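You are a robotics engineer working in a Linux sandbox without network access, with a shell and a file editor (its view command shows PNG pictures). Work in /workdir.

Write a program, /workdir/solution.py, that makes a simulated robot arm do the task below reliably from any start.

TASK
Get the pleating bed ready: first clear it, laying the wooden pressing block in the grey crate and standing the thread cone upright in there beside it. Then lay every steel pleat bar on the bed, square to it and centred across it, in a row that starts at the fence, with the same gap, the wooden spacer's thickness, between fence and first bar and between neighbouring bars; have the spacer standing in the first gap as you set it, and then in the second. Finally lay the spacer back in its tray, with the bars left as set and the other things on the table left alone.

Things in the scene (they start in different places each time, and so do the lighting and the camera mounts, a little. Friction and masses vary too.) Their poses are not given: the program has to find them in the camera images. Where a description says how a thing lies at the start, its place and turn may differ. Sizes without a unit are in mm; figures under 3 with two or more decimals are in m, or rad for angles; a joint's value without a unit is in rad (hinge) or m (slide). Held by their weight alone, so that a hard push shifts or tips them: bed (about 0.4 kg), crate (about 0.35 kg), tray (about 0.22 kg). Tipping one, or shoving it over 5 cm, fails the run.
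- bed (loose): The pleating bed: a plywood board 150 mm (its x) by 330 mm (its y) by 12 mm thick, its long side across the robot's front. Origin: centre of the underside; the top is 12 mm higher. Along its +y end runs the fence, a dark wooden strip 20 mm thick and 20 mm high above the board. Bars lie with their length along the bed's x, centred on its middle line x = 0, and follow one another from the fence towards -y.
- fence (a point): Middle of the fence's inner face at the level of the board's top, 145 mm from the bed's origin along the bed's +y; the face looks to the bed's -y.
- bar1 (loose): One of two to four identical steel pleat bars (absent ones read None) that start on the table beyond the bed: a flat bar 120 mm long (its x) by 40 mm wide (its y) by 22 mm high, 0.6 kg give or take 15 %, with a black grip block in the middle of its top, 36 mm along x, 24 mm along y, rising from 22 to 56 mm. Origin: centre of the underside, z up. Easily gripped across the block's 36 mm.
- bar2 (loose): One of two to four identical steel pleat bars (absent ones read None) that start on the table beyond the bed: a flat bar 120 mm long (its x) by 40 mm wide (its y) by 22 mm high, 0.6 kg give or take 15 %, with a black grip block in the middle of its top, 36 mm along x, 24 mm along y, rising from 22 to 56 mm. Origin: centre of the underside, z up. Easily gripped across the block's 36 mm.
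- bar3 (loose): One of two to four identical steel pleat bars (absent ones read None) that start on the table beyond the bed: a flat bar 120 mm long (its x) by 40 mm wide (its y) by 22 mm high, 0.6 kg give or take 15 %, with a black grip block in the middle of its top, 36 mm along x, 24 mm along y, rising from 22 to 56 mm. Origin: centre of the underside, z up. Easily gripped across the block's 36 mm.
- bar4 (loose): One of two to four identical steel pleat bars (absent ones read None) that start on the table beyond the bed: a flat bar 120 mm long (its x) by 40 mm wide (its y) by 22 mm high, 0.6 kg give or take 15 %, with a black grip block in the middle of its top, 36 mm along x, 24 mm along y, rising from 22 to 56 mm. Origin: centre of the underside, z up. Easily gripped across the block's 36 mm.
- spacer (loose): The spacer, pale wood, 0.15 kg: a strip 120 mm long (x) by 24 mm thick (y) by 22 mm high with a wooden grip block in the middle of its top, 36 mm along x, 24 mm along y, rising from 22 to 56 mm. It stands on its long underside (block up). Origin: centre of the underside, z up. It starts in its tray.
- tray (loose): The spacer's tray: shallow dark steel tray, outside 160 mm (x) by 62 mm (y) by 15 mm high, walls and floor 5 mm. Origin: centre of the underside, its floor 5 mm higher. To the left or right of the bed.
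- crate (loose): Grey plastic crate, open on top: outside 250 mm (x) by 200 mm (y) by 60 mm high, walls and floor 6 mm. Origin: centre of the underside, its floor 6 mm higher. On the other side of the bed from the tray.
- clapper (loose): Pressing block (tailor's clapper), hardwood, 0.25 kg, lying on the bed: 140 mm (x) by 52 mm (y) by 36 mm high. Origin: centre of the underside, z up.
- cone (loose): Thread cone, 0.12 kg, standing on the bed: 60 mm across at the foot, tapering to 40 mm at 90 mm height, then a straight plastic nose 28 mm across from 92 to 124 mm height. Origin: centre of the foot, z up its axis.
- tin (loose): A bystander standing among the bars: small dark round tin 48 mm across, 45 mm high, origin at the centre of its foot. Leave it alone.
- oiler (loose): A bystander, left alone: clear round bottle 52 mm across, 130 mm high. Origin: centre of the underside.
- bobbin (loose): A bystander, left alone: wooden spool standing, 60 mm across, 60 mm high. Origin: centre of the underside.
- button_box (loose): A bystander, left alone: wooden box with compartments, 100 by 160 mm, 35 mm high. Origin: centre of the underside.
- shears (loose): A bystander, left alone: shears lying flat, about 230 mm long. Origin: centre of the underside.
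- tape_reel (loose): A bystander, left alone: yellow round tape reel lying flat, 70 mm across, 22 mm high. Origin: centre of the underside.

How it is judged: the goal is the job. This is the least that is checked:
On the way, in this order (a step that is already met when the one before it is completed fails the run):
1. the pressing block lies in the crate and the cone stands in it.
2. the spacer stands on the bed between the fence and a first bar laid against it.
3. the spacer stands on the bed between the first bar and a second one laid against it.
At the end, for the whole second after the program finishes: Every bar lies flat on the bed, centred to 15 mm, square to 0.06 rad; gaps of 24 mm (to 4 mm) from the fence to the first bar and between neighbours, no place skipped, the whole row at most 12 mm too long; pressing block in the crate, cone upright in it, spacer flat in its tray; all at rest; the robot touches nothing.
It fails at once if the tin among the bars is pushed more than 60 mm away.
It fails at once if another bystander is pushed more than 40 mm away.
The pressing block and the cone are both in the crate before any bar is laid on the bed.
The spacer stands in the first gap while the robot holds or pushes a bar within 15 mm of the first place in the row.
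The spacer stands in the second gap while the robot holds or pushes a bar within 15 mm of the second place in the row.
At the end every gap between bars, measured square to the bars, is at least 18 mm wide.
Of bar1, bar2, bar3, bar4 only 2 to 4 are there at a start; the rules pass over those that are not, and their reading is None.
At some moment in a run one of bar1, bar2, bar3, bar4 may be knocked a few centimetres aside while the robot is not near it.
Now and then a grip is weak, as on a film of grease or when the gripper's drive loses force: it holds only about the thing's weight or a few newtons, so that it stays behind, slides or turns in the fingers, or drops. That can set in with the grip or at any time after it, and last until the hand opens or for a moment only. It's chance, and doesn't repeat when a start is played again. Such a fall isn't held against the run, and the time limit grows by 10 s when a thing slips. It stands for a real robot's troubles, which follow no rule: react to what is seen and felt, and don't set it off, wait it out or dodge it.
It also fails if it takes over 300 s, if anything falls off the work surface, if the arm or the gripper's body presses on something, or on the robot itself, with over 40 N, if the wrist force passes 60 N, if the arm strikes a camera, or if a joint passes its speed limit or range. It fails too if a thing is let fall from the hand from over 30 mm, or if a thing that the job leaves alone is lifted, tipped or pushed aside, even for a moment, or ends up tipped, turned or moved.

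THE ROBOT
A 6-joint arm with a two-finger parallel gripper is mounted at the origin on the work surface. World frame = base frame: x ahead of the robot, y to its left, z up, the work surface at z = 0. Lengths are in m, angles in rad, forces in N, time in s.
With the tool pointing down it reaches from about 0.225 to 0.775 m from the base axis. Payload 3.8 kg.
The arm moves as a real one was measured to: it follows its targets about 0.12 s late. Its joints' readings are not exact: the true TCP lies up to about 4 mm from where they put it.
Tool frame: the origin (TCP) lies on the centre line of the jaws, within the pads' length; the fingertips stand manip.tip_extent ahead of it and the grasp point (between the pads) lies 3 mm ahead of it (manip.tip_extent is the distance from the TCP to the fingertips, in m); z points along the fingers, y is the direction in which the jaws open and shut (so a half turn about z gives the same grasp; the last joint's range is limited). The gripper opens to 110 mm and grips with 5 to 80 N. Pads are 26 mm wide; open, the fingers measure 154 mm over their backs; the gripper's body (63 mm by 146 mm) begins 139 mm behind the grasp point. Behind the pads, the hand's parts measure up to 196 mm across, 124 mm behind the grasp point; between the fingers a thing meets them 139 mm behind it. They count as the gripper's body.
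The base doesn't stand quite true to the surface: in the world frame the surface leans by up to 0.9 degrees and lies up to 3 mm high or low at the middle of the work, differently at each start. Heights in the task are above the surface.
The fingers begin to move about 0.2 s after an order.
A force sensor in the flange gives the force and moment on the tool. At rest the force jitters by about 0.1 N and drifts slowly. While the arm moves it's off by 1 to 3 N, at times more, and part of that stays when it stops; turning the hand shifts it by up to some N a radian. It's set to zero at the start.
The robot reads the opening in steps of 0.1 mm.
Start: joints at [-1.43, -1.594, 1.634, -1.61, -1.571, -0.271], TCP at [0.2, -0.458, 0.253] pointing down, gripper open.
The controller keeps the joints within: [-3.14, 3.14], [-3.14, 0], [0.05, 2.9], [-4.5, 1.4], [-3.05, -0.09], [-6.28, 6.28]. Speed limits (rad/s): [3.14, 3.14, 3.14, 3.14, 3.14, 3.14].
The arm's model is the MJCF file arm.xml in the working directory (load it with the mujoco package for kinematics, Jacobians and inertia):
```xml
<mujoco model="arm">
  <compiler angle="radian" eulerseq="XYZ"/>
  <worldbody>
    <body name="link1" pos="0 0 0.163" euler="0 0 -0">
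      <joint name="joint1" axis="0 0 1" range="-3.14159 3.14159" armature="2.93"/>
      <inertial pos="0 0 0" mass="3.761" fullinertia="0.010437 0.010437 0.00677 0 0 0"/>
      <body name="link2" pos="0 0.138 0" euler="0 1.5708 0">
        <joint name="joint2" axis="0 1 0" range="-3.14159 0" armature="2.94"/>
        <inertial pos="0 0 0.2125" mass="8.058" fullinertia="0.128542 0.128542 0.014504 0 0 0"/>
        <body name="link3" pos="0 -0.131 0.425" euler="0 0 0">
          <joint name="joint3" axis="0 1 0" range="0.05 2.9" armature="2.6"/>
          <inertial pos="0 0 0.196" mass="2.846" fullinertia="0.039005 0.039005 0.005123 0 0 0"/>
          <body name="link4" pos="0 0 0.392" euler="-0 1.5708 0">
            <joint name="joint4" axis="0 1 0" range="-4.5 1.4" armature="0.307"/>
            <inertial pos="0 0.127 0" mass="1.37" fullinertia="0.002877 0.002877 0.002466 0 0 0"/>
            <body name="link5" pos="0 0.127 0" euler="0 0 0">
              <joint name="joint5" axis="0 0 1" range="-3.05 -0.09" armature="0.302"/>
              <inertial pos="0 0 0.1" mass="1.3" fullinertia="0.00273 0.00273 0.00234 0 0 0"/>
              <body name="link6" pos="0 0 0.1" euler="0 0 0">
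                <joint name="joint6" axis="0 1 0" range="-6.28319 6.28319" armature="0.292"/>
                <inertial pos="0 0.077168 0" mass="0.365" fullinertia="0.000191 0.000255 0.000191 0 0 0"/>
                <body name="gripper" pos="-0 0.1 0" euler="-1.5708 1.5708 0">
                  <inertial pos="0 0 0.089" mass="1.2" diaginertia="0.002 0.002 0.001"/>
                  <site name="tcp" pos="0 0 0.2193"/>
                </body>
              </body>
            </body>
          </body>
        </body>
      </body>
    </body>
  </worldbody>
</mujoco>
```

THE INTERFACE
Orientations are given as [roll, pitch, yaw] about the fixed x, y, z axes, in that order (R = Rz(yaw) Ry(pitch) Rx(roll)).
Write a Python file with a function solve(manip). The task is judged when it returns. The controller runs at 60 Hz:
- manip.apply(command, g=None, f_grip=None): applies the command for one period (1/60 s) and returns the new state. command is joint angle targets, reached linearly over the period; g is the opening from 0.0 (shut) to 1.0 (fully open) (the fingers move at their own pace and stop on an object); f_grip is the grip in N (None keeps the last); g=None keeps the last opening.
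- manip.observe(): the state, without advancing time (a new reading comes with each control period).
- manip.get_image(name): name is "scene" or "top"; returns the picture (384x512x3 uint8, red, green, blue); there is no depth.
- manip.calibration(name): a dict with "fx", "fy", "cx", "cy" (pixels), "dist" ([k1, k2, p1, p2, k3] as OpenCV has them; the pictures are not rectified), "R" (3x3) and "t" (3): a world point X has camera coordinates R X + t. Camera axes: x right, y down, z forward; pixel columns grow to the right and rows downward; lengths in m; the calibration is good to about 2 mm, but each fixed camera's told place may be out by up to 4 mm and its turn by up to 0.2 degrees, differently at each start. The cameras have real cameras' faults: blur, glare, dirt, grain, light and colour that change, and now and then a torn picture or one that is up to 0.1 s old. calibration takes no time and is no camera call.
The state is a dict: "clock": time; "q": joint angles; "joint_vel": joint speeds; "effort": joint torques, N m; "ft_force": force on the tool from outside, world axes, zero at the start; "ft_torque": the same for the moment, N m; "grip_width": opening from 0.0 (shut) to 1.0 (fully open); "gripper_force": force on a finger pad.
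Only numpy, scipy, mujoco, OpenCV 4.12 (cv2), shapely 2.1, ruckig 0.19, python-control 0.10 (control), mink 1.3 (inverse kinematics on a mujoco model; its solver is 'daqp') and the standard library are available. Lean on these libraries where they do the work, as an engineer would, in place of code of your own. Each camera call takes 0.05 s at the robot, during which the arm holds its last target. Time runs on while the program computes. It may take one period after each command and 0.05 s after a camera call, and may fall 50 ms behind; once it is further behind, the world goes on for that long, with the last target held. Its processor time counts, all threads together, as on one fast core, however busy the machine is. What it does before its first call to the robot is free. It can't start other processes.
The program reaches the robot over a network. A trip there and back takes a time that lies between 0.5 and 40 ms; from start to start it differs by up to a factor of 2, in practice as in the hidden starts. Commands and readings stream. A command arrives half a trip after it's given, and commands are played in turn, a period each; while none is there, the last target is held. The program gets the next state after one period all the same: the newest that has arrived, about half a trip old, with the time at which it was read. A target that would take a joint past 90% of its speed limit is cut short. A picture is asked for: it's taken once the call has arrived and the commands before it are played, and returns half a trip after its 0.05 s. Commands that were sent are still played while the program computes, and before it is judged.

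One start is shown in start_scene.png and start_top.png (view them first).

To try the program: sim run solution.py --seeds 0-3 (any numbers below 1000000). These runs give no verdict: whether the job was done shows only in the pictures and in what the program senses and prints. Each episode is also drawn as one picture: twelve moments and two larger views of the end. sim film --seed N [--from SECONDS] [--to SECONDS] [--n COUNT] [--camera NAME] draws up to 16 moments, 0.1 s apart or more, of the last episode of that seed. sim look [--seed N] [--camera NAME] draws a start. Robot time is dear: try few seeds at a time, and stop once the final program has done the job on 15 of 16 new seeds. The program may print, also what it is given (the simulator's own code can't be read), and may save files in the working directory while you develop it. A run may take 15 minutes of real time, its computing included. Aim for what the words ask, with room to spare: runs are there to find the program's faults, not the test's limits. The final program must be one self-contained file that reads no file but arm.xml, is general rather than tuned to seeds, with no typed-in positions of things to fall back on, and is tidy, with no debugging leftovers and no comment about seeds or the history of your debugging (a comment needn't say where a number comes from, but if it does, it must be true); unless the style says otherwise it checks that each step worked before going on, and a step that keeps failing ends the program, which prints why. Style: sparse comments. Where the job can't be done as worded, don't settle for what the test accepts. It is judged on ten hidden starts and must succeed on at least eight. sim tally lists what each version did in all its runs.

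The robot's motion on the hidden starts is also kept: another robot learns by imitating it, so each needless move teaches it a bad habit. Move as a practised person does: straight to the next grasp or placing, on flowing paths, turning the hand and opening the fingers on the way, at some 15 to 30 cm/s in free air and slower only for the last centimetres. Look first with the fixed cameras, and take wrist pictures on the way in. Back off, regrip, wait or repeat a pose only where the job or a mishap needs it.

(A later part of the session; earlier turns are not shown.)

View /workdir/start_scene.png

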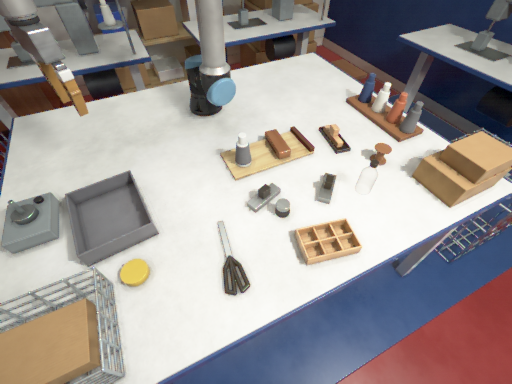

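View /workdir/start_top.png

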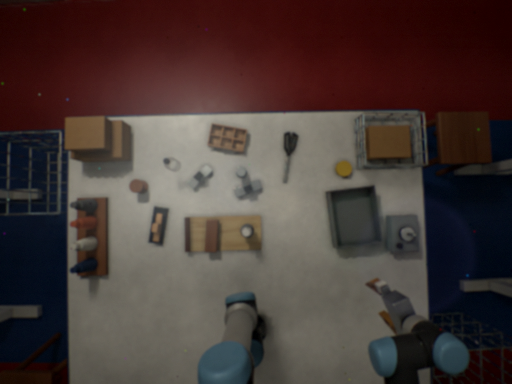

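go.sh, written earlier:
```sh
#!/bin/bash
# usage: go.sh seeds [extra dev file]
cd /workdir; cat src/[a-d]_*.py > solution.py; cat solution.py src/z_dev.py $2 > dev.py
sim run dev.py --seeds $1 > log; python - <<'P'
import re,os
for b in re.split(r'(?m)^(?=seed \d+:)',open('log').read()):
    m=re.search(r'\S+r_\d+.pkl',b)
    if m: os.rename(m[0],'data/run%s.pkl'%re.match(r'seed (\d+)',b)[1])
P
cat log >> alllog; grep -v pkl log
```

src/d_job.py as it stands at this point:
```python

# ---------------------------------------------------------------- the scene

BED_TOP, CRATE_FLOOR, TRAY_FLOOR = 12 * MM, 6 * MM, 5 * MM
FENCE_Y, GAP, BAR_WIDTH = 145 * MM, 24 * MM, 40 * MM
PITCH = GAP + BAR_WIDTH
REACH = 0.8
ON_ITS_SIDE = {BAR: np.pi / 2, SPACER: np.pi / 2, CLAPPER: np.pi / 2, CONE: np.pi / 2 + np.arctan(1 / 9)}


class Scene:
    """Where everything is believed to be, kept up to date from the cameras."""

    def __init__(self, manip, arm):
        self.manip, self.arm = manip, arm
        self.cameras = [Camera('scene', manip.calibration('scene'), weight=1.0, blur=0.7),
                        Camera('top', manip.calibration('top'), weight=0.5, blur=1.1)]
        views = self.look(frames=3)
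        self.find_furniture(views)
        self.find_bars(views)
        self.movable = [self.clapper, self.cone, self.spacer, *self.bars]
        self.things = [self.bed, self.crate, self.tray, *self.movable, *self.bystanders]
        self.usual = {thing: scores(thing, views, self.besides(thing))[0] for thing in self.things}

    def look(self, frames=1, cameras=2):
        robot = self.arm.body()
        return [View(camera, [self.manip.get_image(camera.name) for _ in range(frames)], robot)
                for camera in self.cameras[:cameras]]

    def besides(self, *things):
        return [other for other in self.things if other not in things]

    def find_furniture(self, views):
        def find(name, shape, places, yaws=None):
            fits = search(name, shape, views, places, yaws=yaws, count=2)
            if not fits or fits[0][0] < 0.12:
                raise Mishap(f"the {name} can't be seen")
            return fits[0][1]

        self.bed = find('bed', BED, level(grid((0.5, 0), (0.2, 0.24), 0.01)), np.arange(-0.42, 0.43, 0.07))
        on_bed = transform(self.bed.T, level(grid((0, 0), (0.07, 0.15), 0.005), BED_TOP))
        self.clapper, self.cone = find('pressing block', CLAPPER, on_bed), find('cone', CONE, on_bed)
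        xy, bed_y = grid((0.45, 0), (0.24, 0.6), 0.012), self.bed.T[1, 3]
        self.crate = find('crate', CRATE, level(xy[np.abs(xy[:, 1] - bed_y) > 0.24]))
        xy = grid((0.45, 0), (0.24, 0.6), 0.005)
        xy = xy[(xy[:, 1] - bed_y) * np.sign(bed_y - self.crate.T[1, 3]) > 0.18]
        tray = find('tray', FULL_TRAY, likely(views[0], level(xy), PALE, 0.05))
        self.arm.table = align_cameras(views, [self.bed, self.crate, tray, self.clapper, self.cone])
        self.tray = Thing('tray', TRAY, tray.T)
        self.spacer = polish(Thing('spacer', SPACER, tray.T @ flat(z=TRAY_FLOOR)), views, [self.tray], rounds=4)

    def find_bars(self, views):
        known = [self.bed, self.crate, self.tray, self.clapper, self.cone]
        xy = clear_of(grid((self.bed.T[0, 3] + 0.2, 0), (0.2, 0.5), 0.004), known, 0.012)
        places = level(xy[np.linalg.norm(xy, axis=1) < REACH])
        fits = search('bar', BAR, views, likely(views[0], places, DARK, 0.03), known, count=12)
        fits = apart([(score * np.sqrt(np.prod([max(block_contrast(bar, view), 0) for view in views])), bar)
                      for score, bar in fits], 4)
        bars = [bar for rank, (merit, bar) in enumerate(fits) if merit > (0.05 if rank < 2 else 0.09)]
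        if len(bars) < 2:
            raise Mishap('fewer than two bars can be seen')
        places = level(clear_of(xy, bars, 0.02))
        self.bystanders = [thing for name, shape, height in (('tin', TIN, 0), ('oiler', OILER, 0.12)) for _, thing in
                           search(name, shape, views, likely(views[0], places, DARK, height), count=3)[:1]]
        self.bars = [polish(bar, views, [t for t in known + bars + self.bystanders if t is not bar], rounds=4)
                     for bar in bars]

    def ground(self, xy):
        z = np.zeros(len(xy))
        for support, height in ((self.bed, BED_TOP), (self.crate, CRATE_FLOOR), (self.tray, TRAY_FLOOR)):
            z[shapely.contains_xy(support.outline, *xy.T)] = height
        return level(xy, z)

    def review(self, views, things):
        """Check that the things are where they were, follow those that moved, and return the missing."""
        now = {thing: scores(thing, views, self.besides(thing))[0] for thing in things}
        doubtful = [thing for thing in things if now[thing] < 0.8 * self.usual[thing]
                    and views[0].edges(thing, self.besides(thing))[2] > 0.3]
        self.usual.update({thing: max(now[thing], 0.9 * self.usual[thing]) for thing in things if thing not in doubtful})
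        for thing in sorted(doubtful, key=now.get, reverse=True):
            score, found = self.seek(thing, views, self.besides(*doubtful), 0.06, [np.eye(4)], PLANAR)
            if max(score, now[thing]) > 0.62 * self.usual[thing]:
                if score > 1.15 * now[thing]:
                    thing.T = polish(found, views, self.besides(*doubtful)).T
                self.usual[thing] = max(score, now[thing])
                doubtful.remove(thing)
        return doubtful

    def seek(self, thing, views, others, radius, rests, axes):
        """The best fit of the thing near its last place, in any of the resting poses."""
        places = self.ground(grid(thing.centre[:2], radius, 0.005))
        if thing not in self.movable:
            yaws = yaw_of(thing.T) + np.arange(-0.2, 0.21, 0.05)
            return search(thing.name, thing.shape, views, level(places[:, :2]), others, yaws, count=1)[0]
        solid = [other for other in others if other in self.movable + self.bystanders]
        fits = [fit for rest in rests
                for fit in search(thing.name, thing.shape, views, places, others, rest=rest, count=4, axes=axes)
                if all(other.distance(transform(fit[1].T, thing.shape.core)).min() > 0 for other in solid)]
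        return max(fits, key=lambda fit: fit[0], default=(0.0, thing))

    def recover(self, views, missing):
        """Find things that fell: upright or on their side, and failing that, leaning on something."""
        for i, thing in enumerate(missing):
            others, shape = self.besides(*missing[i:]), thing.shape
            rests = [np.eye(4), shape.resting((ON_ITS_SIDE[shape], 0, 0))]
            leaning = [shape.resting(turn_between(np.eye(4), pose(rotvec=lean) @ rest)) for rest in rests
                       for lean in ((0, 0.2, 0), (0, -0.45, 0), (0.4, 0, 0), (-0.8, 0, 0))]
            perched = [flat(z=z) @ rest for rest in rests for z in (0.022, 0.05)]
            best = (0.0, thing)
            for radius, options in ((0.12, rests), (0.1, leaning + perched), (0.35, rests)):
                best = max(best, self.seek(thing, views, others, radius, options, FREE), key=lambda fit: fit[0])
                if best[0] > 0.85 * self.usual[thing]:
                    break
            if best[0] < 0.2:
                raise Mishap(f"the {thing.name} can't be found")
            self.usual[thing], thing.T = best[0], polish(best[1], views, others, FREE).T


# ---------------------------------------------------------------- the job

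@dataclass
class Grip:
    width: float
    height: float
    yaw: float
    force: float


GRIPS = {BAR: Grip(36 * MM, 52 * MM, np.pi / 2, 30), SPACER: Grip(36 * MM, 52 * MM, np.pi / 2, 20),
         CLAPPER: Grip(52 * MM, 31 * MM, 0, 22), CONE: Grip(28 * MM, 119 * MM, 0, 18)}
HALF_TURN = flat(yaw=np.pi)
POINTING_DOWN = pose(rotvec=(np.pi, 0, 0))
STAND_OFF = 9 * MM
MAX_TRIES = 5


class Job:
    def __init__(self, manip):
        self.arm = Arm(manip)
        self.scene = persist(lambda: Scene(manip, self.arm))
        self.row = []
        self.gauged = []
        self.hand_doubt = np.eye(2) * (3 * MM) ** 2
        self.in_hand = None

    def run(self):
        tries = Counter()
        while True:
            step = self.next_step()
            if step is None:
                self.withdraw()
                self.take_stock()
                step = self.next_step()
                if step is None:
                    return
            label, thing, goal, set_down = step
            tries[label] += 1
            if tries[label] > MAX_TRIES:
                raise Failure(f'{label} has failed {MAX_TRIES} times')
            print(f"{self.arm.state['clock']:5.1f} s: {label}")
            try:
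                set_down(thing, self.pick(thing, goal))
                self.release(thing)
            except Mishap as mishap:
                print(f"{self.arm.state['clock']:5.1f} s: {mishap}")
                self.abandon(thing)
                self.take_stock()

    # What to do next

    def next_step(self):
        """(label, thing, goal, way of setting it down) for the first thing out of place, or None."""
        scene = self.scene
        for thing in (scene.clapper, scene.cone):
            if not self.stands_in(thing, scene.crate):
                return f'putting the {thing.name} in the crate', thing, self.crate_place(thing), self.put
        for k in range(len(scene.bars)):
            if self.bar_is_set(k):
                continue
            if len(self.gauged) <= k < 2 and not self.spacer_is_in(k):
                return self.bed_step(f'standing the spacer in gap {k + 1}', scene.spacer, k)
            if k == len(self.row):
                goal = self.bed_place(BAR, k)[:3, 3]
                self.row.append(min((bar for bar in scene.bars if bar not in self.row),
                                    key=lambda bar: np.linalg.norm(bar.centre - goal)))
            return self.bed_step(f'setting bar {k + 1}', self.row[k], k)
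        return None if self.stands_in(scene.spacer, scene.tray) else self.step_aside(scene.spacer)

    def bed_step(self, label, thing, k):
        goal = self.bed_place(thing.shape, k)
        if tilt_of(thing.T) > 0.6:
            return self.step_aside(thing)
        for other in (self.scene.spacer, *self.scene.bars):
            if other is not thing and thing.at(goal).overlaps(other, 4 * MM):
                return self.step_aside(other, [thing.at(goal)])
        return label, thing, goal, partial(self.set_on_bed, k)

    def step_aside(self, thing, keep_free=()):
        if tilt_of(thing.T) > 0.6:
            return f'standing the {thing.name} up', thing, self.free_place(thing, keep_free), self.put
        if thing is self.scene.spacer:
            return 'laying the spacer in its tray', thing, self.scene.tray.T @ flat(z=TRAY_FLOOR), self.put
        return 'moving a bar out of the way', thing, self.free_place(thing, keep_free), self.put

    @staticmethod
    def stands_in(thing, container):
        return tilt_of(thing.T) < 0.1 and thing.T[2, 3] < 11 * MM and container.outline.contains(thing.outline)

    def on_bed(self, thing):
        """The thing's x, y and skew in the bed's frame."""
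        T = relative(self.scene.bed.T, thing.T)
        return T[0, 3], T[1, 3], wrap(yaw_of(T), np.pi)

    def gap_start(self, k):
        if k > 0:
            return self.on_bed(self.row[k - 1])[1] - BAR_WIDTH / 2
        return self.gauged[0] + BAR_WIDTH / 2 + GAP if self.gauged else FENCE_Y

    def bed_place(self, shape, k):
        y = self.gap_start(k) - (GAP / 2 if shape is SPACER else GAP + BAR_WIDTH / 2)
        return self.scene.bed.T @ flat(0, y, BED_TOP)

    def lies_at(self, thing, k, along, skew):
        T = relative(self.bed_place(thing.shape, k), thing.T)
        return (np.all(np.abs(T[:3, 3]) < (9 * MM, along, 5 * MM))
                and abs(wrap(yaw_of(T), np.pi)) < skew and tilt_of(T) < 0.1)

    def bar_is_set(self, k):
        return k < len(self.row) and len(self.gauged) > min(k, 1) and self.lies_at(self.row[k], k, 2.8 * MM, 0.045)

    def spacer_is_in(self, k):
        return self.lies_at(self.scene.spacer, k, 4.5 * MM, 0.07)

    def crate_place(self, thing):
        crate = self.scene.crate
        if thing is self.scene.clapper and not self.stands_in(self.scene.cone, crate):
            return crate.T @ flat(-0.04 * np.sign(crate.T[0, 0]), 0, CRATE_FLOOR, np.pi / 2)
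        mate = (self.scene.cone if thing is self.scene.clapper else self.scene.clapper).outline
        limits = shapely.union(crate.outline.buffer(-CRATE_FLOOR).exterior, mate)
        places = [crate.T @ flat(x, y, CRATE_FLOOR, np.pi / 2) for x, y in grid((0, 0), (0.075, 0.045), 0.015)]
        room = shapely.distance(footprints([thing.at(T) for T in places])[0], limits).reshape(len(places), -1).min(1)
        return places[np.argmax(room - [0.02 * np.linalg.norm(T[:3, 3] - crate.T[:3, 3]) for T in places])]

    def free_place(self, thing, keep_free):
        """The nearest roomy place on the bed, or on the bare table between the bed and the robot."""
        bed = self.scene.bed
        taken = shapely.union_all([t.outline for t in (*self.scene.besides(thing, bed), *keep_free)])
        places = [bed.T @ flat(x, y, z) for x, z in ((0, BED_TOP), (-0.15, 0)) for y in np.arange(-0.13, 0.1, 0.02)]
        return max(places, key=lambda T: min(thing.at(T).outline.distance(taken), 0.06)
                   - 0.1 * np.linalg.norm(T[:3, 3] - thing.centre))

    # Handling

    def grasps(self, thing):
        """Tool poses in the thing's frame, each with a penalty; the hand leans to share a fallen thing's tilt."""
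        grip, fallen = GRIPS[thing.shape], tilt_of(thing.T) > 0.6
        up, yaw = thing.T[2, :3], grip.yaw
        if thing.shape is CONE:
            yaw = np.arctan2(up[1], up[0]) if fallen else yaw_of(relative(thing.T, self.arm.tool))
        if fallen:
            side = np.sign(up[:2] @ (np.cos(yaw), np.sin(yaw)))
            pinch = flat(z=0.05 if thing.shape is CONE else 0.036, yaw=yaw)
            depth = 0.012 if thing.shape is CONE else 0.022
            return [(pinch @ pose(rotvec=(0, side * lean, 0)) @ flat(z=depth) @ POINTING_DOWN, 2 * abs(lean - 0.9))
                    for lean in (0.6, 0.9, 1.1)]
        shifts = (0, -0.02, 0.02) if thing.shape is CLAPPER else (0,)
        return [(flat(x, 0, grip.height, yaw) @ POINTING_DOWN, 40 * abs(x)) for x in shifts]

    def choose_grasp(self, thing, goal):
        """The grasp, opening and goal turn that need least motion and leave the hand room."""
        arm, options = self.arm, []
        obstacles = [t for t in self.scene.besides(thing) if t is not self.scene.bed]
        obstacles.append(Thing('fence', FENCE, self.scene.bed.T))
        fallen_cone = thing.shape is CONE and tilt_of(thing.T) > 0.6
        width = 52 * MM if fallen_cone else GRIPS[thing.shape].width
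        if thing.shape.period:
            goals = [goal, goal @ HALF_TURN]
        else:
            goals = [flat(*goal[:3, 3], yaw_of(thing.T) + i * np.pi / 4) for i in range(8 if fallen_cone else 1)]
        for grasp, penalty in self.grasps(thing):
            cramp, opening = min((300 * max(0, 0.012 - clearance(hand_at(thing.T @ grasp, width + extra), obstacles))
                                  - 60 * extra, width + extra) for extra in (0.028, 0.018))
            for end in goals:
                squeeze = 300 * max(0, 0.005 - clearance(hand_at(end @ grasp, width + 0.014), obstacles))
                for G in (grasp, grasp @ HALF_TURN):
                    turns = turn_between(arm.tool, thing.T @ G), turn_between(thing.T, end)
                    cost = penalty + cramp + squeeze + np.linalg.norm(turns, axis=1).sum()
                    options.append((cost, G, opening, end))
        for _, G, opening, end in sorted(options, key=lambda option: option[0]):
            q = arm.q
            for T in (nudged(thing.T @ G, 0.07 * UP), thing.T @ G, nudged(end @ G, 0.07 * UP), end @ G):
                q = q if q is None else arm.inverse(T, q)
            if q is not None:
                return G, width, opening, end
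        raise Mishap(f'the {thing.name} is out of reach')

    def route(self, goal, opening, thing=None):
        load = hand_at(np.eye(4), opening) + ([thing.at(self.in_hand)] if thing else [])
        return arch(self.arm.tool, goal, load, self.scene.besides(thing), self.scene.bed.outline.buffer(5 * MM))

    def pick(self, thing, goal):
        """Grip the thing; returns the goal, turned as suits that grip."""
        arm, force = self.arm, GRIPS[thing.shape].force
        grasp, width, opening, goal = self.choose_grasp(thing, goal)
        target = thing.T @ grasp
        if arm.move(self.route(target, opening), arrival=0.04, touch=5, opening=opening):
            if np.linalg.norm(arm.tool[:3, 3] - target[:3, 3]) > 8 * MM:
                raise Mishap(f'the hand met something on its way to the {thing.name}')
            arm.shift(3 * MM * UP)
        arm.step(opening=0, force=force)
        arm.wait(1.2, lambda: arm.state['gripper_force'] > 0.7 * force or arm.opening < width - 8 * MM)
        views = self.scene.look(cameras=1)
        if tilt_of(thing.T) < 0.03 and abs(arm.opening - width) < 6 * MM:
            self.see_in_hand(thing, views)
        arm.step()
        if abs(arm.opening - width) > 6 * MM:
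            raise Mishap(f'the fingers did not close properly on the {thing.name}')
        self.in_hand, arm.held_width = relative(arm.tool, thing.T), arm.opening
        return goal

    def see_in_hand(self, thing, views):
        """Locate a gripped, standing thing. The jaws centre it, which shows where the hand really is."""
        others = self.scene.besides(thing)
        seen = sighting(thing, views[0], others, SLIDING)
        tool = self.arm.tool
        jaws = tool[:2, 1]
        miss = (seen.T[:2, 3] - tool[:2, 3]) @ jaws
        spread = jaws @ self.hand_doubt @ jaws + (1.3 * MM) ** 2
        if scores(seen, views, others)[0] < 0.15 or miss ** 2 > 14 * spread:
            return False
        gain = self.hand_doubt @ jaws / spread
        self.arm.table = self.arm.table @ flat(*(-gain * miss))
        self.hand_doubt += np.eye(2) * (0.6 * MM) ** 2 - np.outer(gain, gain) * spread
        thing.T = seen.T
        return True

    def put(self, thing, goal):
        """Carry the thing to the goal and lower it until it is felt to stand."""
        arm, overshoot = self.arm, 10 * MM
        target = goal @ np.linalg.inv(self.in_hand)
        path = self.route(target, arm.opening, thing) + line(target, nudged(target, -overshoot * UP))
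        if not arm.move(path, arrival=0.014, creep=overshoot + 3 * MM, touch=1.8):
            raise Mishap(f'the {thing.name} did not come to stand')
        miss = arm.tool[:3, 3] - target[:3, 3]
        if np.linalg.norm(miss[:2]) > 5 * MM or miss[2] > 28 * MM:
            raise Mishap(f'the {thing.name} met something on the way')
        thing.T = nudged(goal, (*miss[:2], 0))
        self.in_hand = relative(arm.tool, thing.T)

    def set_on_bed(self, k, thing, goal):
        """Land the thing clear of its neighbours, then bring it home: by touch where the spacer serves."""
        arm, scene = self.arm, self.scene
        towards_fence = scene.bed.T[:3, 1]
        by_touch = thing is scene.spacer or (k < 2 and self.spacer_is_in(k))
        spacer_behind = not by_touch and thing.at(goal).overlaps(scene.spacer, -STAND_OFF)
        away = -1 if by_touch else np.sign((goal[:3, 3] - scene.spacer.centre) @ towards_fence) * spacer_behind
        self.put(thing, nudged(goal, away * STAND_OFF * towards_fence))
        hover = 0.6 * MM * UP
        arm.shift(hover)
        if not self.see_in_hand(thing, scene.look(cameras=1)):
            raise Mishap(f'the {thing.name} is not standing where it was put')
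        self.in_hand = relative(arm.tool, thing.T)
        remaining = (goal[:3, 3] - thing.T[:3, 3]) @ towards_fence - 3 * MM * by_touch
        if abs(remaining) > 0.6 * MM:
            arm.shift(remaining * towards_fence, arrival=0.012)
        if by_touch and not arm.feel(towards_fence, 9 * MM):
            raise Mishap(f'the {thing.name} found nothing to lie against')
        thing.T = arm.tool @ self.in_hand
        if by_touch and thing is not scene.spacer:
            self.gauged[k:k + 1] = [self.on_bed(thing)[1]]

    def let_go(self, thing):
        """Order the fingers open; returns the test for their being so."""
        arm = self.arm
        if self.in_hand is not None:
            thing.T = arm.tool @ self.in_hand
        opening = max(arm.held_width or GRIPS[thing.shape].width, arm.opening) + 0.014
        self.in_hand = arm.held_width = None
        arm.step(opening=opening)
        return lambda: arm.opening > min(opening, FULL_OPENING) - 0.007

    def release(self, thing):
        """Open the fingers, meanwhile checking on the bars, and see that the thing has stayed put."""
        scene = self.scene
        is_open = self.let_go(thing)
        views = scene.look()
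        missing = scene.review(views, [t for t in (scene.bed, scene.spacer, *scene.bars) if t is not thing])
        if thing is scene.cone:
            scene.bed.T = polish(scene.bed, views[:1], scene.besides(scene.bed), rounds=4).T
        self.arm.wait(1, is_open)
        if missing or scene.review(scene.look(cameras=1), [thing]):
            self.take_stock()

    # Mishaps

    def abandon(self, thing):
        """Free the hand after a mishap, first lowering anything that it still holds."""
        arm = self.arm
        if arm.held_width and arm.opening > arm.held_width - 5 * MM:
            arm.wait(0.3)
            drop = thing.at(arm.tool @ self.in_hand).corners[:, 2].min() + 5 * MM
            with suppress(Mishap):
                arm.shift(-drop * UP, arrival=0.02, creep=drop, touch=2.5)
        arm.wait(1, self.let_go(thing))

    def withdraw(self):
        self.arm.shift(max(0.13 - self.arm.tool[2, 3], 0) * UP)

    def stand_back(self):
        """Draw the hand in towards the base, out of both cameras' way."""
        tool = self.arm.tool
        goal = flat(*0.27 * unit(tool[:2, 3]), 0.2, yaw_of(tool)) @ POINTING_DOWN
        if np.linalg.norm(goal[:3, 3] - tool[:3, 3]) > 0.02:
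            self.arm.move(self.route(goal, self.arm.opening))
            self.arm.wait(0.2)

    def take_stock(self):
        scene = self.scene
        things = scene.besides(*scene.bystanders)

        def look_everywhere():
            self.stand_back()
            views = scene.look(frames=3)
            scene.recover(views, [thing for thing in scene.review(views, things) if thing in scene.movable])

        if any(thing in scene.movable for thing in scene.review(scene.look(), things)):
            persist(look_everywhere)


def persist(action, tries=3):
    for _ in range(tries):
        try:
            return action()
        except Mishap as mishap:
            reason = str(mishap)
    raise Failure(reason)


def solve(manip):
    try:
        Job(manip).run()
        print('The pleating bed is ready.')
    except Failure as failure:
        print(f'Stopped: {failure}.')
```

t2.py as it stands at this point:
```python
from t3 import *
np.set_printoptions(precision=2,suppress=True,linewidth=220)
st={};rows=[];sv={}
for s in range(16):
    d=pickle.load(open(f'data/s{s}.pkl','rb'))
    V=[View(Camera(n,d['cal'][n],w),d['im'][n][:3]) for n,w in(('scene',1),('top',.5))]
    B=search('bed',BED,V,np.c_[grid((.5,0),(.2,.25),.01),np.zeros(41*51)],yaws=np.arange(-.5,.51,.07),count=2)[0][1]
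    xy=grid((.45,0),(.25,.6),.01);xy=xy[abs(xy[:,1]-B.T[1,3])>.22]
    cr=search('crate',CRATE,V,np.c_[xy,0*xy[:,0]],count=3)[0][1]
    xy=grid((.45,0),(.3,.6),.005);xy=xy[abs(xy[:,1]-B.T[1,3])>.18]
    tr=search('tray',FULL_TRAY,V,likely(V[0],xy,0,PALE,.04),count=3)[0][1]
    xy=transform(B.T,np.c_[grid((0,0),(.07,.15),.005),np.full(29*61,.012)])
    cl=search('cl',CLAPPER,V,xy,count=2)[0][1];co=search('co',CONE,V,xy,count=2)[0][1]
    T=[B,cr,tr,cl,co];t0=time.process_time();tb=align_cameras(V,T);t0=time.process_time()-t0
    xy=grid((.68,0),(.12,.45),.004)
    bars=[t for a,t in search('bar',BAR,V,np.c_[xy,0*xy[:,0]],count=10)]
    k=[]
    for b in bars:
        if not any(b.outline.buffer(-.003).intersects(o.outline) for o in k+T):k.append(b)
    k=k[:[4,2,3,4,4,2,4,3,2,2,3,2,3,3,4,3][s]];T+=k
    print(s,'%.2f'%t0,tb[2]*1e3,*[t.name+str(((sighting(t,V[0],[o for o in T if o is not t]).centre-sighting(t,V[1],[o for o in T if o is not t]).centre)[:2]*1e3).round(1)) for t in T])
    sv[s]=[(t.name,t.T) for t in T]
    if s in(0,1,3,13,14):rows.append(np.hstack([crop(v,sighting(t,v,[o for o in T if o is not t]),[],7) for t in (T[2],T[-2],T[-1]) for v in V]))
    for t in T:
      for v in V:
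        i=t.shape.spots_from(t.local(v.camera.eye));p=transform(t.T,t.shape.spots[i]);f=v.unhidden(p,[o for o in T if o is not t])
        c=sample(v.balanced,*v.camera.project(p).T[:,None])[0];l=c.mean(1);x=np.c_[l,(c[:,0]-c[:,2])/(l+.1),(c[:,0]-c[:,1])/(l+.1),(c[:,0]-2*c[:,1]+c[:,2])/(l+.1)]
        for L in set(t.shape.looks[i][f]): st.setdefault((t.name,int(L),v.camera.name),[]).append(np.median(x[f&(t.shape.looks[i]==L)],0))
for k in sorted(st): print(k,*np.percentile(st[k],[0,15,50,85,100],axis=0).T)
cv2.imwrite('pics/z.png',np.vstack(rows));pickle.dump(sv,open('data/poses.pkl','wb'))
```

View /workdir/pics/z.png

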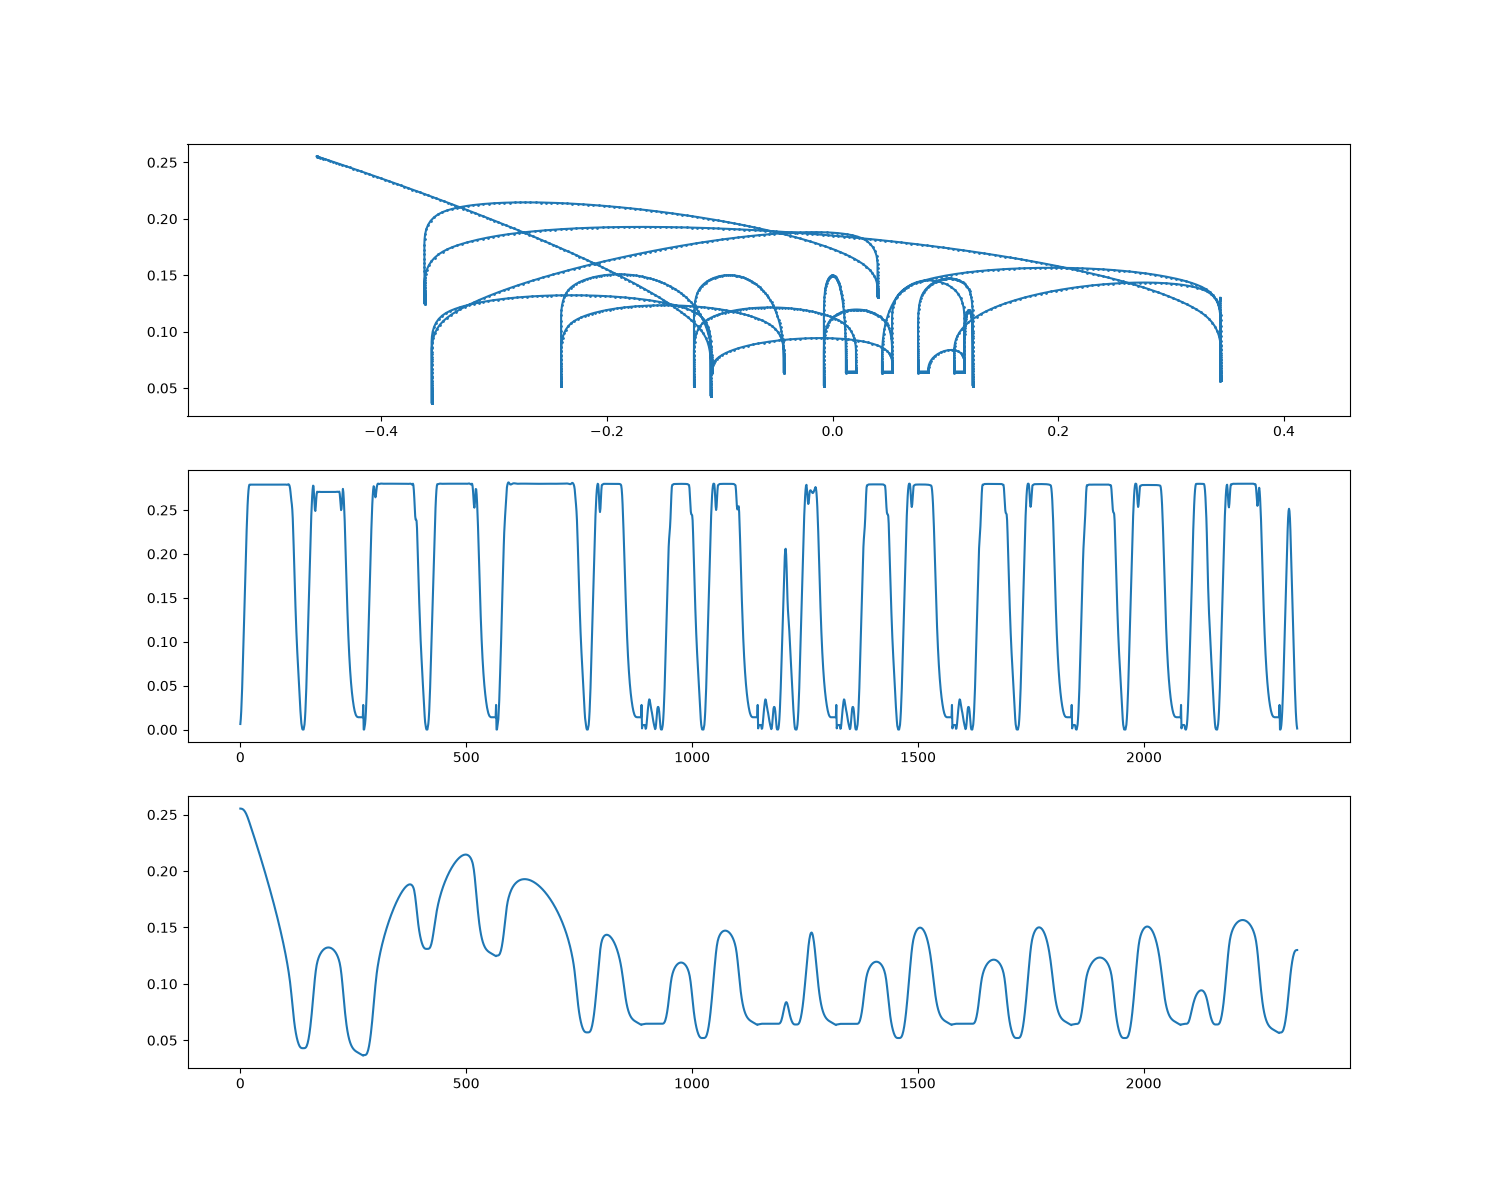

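```bash
cd /workdir; python - <<'E'
s=open('src/d_job.py').read()
s=s.replace("        load = hand_at(np.eye(4), opening) + ([thing.at(self.in_hand)] if thing else [])\n","        load = hand_at(np.eye(4), opening)\n        load += [thing.at(self.in_hand)] if thing else hand_at(np.eye(4), self.arm.opening)\n")
s=s.replace("arm.opening) + 0.014","arm.opening) + 0.018").replace("width + 0.014","width + 0.018").replace("FULL_OPENING) - 0.007","FULL_OPENING) - 0.01")
open('src/d_job.py','w').write(s)
E
time ./go.sh 3-4
cat > pl.py <<'E'
import pickle,sys,numpy as np,probe,matplotlib.pyplot as pl
L=pickle.load(open(f'data/run{sys.argv[1]}.pkl','rb'));a,b=map(float,sys.argv[2:4])
S=[x for x in L['st'] if a<=x[1]['clock']<=b];t=[s['clock'] for _,s in S];g=lambda k:np.array([s[k] for _,s in S])
f,ax=pl.subplots(5,figsize=(19,13),sharex=True);P=np.array([probe.fk(s['q'])[0] for _,s in S]);C=np.array([probe.fk(q)[0] for q,_ in S]);m=np.median(P,0)
ax[0].plot(t,(P-m)*1e3);ax[0].plot(t,(C-m)*1e3,':');ax[1].plot(t,g('ft_force'),'.-',ms=3);ax[2].plot(t,g('ft_torque'),'.-',ms=3);ax[3].plot(t,g('grip_width')*110);ax[3].plot(t,g('gripper_force'));ax[4].plot(t[1:],np.linalg.norm(np.diff(P,axis=0),axis=1)/np.maximum(np.diff(t),1e-3))
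if b-a<6:ax[0].set_ylim(-12,12)
for x in ax:x.grid()
pl.tight_layout();pl.savefig('pics/z.png')
E
python pl.py 3 0 300
```

View /workdir/pics/z.png

```text
seed 3: ran (83.8 s, 3.26 s of it while the program computed)
  peaks (forces smoothed over 0.04 s; joint_speed as a share of its limit): {'wrist_N': 23.36, 'joint_speed': 0.27}
  printed:
      0.0 s: putting the pressing block in the crate
          seen True moved [-1.56 -6.03] vs tool [-1.56 -6.03]
          touch dz -0.8 w 50.1
          seek pressing block 0.06 usual 0.60 now 0.29 found 0.48 [0.51 4.12 0.  ] tilt 0.00
      7.7 s: putting the cone in the crate
          seen True moved [-7.74  3.95] vs tool [-7.74  3.95]
          touch dz 0.1 w 25.4
          seek cone 0.06 usual 0.60 now 0.32 found 0.34 [ 8.14 -1.49  0.  ] tilt 0.00
          seek cone 0.06 usual 0.60 now 0.30 found 0.38 [ 5.21 -1.91  0.  ] tilt 0.00
     13.6 s: standing the spacer in gap 1
          seen False moved [0. 0.] vs tool [0. 0.]
          touch dz 0.4 w 34.2
          seen False moved [0. 0.] vs tool [ 0. -0.]
     20.0 s: the spacer is not standing where it was put
          seek spacer 0.06 usual 0.46 now 0.25 found 0.28 [14.15  1.21 -0.  ] tilt 0.00
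          seek spacer 0.06 usual 0.46 now 0.21 found 0.37 [ 8.84  1.64 -0.  ] tilt 0.00
     22.6 s: standing the spacer in gap 1
          seen False moved [0. 0.] vs tool [ 0. -0.]
          touch dz 0.3 w 34.2
          seen False moved [0. 0.] vs tool [ 0. -0.]
     26.0 s: the spacer is not standing where it was put
          seek spacer 0.06 usual 0.37 now 0.29 found 0.33 [10.61 -0.54  0.19] tilt 0.00
     26.8 s: standing the spacer in gap 1
          seen False moved [0. 0.] vs tool [-0.01  0.  ]
          touch dz 0.2 w 34.2
          seen False moved [0. 0.] vs tool [ 0. -0.]
     29.1 s: the spacer is not standing where it was put
     29.9 s: standing the spacer in gap 1
          seen False moved [0. 0.] vs tool [-0.01  0.  ]
          touch dz 0.2 w 34.2
          seen False moved [0. 0.] vs tool [ 0. -0.]
     32.2 s: the spacer is not standing where it was put
     33.3 s: standing the spacer in gap 1
          seen True moved [2.71 3.5 ] vs tool [2.72 3.5 ]
          touch dz -5.0 w 34.4
          seen True moved [ 2.67 -3.17] vs tool [3.98 0.58]
          felt True 4.5
          seek bar 0.06 usual 0.43 now 0.02 found 0.36 [-21.64  61.83   0.  ] tilt 0.00
     38.0 s: setting bar 1
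          seen True moved [ 1.24 -4.13] vs tool [ 1.24 -4.13]
          touch dz -2.8 w 33.6
          seen True moved [3.87 6.75] vs tool [3.94 2.44]
          felt True 4.4
          seek bar 0.06 usual 0.36 now 0.19 found 0.23 [20.19  1.17  0.45] tilt 0.00
     43.8 s: setting bar 1
     44.6 s: the hand met something on its way to the bar
          seek bar 0.06 usual 0.23 now 0.18 found 0.24 [-8.49 -1.97  0.  ] tilt 0.00
     44.9 s: setting bar 1
          seen True moved [-0.21 -0.73] vs tool [-0.21 -0.73]
     46.8 s: the bar met something on the way
     50.2 s: standing the spacer in gap 2
          seen True moved [3.82 1.05] vs tool [3.8  1.05]
          touch dz -0.0 w 34.2
          seen True moved [ 0.9  -0.05] vs tool [3.3  1.17]
          felt True 3.6
     54.9 s: setting bar 2
          seen False moved [0. 0.] vs tool [ 0. -0.]
          touch dz -2.8 w 33.8
          seen True moved [0.27 0.59] vs tool [0.27 0.59]
          felt True 2.3
          seek bar 0.06 usual 0.38 now 0.26 found 0.30 [0.48 1.29 0.42] tilt 0.00
     60.8 s: setting bar 3
          seen True moved [-2.76  0.64] vs tool [-2.76  0.64]
          touch dz -2.6 w 33.8
          seen True moved [4.05 1.14] vs tool [2.38 0.38]
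          seek bar 0.06 usual 0.54 now 0.32 found 0.33 [-2.93  0.53  0.  ] tilt 0.00
          seek bar 0.06 usual 0.54 now 0.33 found 0.18 [ -0.37 -23.24   0.  ] tilt 0.00
          seek bar 0.06 usual 0.54 now 0.42 found 0.42 [-1.38 -0.56  0.  ] tilt 0.00
     67.8 s: setting bar 4
          seen True moved [-1.97  1.1 ] vs tool [-1.97  1.1 ]
          touch dz -2.6 w 33.6
          seen True moved [2.21 2.06] vs tool [1.09 1.18]
          seek bar 0.06 usual 0.59 now 0.28 found 0.17 [53.18 -9.41  0.  ] tilt 0.00
          seek bar 0.06 usual 0.59 now 0.30 found 0.13 [60.63 -8.66  0.  ] tilt 0.00
     75.9 s: laying the spacer in its tray
          seen True moved [2.79 1.7 ] vs tool [2.77 1.71]
          touch dz -0.0 w 34.0
          seek spacer 0.06 usual 0.34 now 0.27 found 0.27 [-0.68 -1.33  0.  ] tilt 0.00
    The pleating bed is ready.
      END scene gaps [23.37 25.54 24.22 23.94] x [11.3   0.67  3.92  3.  ] yaw% [-0.16  0.26  1.71  1.49] bed [-0.93 -0.48] -0.001
      END top gaps [24.89 24.18 24.95 23.37] x [11.6   0.77  3.17  1.58] yaw% [-2.82 -4.62 -0.26  0.56] bed [ 0.27 -0.1 ] 0.002
seed 4: ran (60.32 s, 2.97 s of it while the program computed)
  peaks (forces smoothed over 0.04 s; joint_speed as a share of its limit): {'wrist_N': 12.02, 'joint_speed': 0.5}
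  printed:
      0.0 s: putting the pressing block in the crate
          seen True moved [-2.36 -4.25] vs tool [-2.36 -4.25]
          touch dz 0.3 w 50.5
          seek pressing block 0.06 usual 0.45 now 0.18 found 0.45 [-7.6   8.88  0.  ] tilt 0.00
      8.8 s: putting the cone in the crate
          seen True moved [-7.08  1.28] vs tool [-7.08  1.28]
          touch dz -0.5 w 25.5
          seek cone 0.06 usual 0.61 now 0.44 found 0.50 [10.52 -0.13  0.  ] tilt 0.00
     13.6 s: standing the spacer in gap 1
          seen True moved [2.56 1.25] vs tool [2.56 1.25]
     17.9 s: it slipped out of the fingers
          seek tray 0.06 usual 0.42 now 0.30 found 0.22 [ 4.59 10.76  0.  ] tilt 0.00
          seek spacer 0.06 usual 0.47 now 0.02 found 0.42 [  1.41  14.99 -80.5 ] tilt 0.00
     18.3 s: standing the spacer in gap 1
          seen True moved [0.09 0.76] vs tool [0.09 0.76]
          touch dz -0.1 w 34.4
          seen True moved [ 2.33 -0.17] vs tool [2.45 0.58]
          felt True 4.6
     23.6 s: setting bar 1
          seen True moved [-0.12  1.82] vs tool [-0.12  1.82]
          touch dz 1.4 w 33.9
          seen True moved [0.74 0.63] vs tool [0.65 2.4 ]
          felt True 3.9
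          seek spacer 0.06 usual 0.45 now 0.30 found 0.15 [ 60.83 -47.03   0.12] tilt 0.00
     29.1 s: standing the spacer in gap 2
          seen True moved [ 1.35 -1.04] vs tool [ 1.33 -1.04]
          touch dz 0.2 w 34.4
          seen True moved [0.56 0.91] vs tool [ 1.39 -0.09]
          felt True 2.9
     33.5 s: setting bar 2
          seen True moved [2.13 0.81] vs tool [2.13 0.81]
          touch dz 1.6 w 33.8
          seen True moved [-1.95  3.23] vs tool [-0.94  2.08]
          felt True 4.6
          seek bar 0.06 usual 0.43 now 0.33 found 0.13 [2.32 1.37 0.52] tilt 0.00
          seek spacer 0.06 usual 0.42 now 0.23 found 0.18 [23.95 59.38  0.11] tilt 0.00
          seek bar 0.06 usual 0.50 now 0.39 found 0.44 [-1.23 -1.81  0.41] tilt 0.00
          seek spacer 0.06 usual 0.42 now 0.20 found 0.19 [24.39 59.23  0.11] tilt 0.00
          seek spacer 0.06 usual 0.42 now 0.31 found 0.33 [-2.82 -0.24  0.11] tilt 0.00
     41.4 s: setting bar 3
          seen True moved [-0.97  1.09] vs tool [-0.97  1.09]
          touch dz 1.7 w 33.8
          seen True moved [-0.97 -0.47] vs tool [-1.49  0.61]
          seek bar 0.06 usual 0.44 now 0.32 found 0.42 [-2.12 -2.89  0.41] tilt 0.00
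     47.3 s: setting bar 4
          seen True moved [2.16 1.53] vs tool [2.16 1.53]
          touch dz 1.3 w 33.8
          seen True moved [-3.22  1.26] vs tool [-1.75  1.67]
     53.0 s: laying the spacer in its tray
          seen True moved [ 0.56 -0.74] vs tool [ 0.54 -0.74]
          touch dz 0.4 w 34.6
          seek tray 0.06 usual 0.54 now 0.41 found 0.35 [-1.48  8.16  0.  ] tilt 0.00
    The pleating bed is ready.
      END scene gaps [25.09 24.39 21.28 25.16] x [-0.66 -2.68 -0.57 -2.99] yaw% [ 0.3  -1.89 -1.76 -1.6 ] bed [0.92 1.25] 0.002
      END top gaps [24.02 24.07 21.42 25.21] x [-0.45 -3.51  0.57 -2.18] yaw% [ 0.17 -1.12 -0.05 -0.56] bed [ 0.87 -0.11] -0.004
seed 3 drawn, picture: /workdir/pics/film_52_3.png
seed 4 drawn, picture: /workdir/pics/film_52_4.png
2 run

real	1m2.377s
user	0m0.035s
sys	0m0.018s
```

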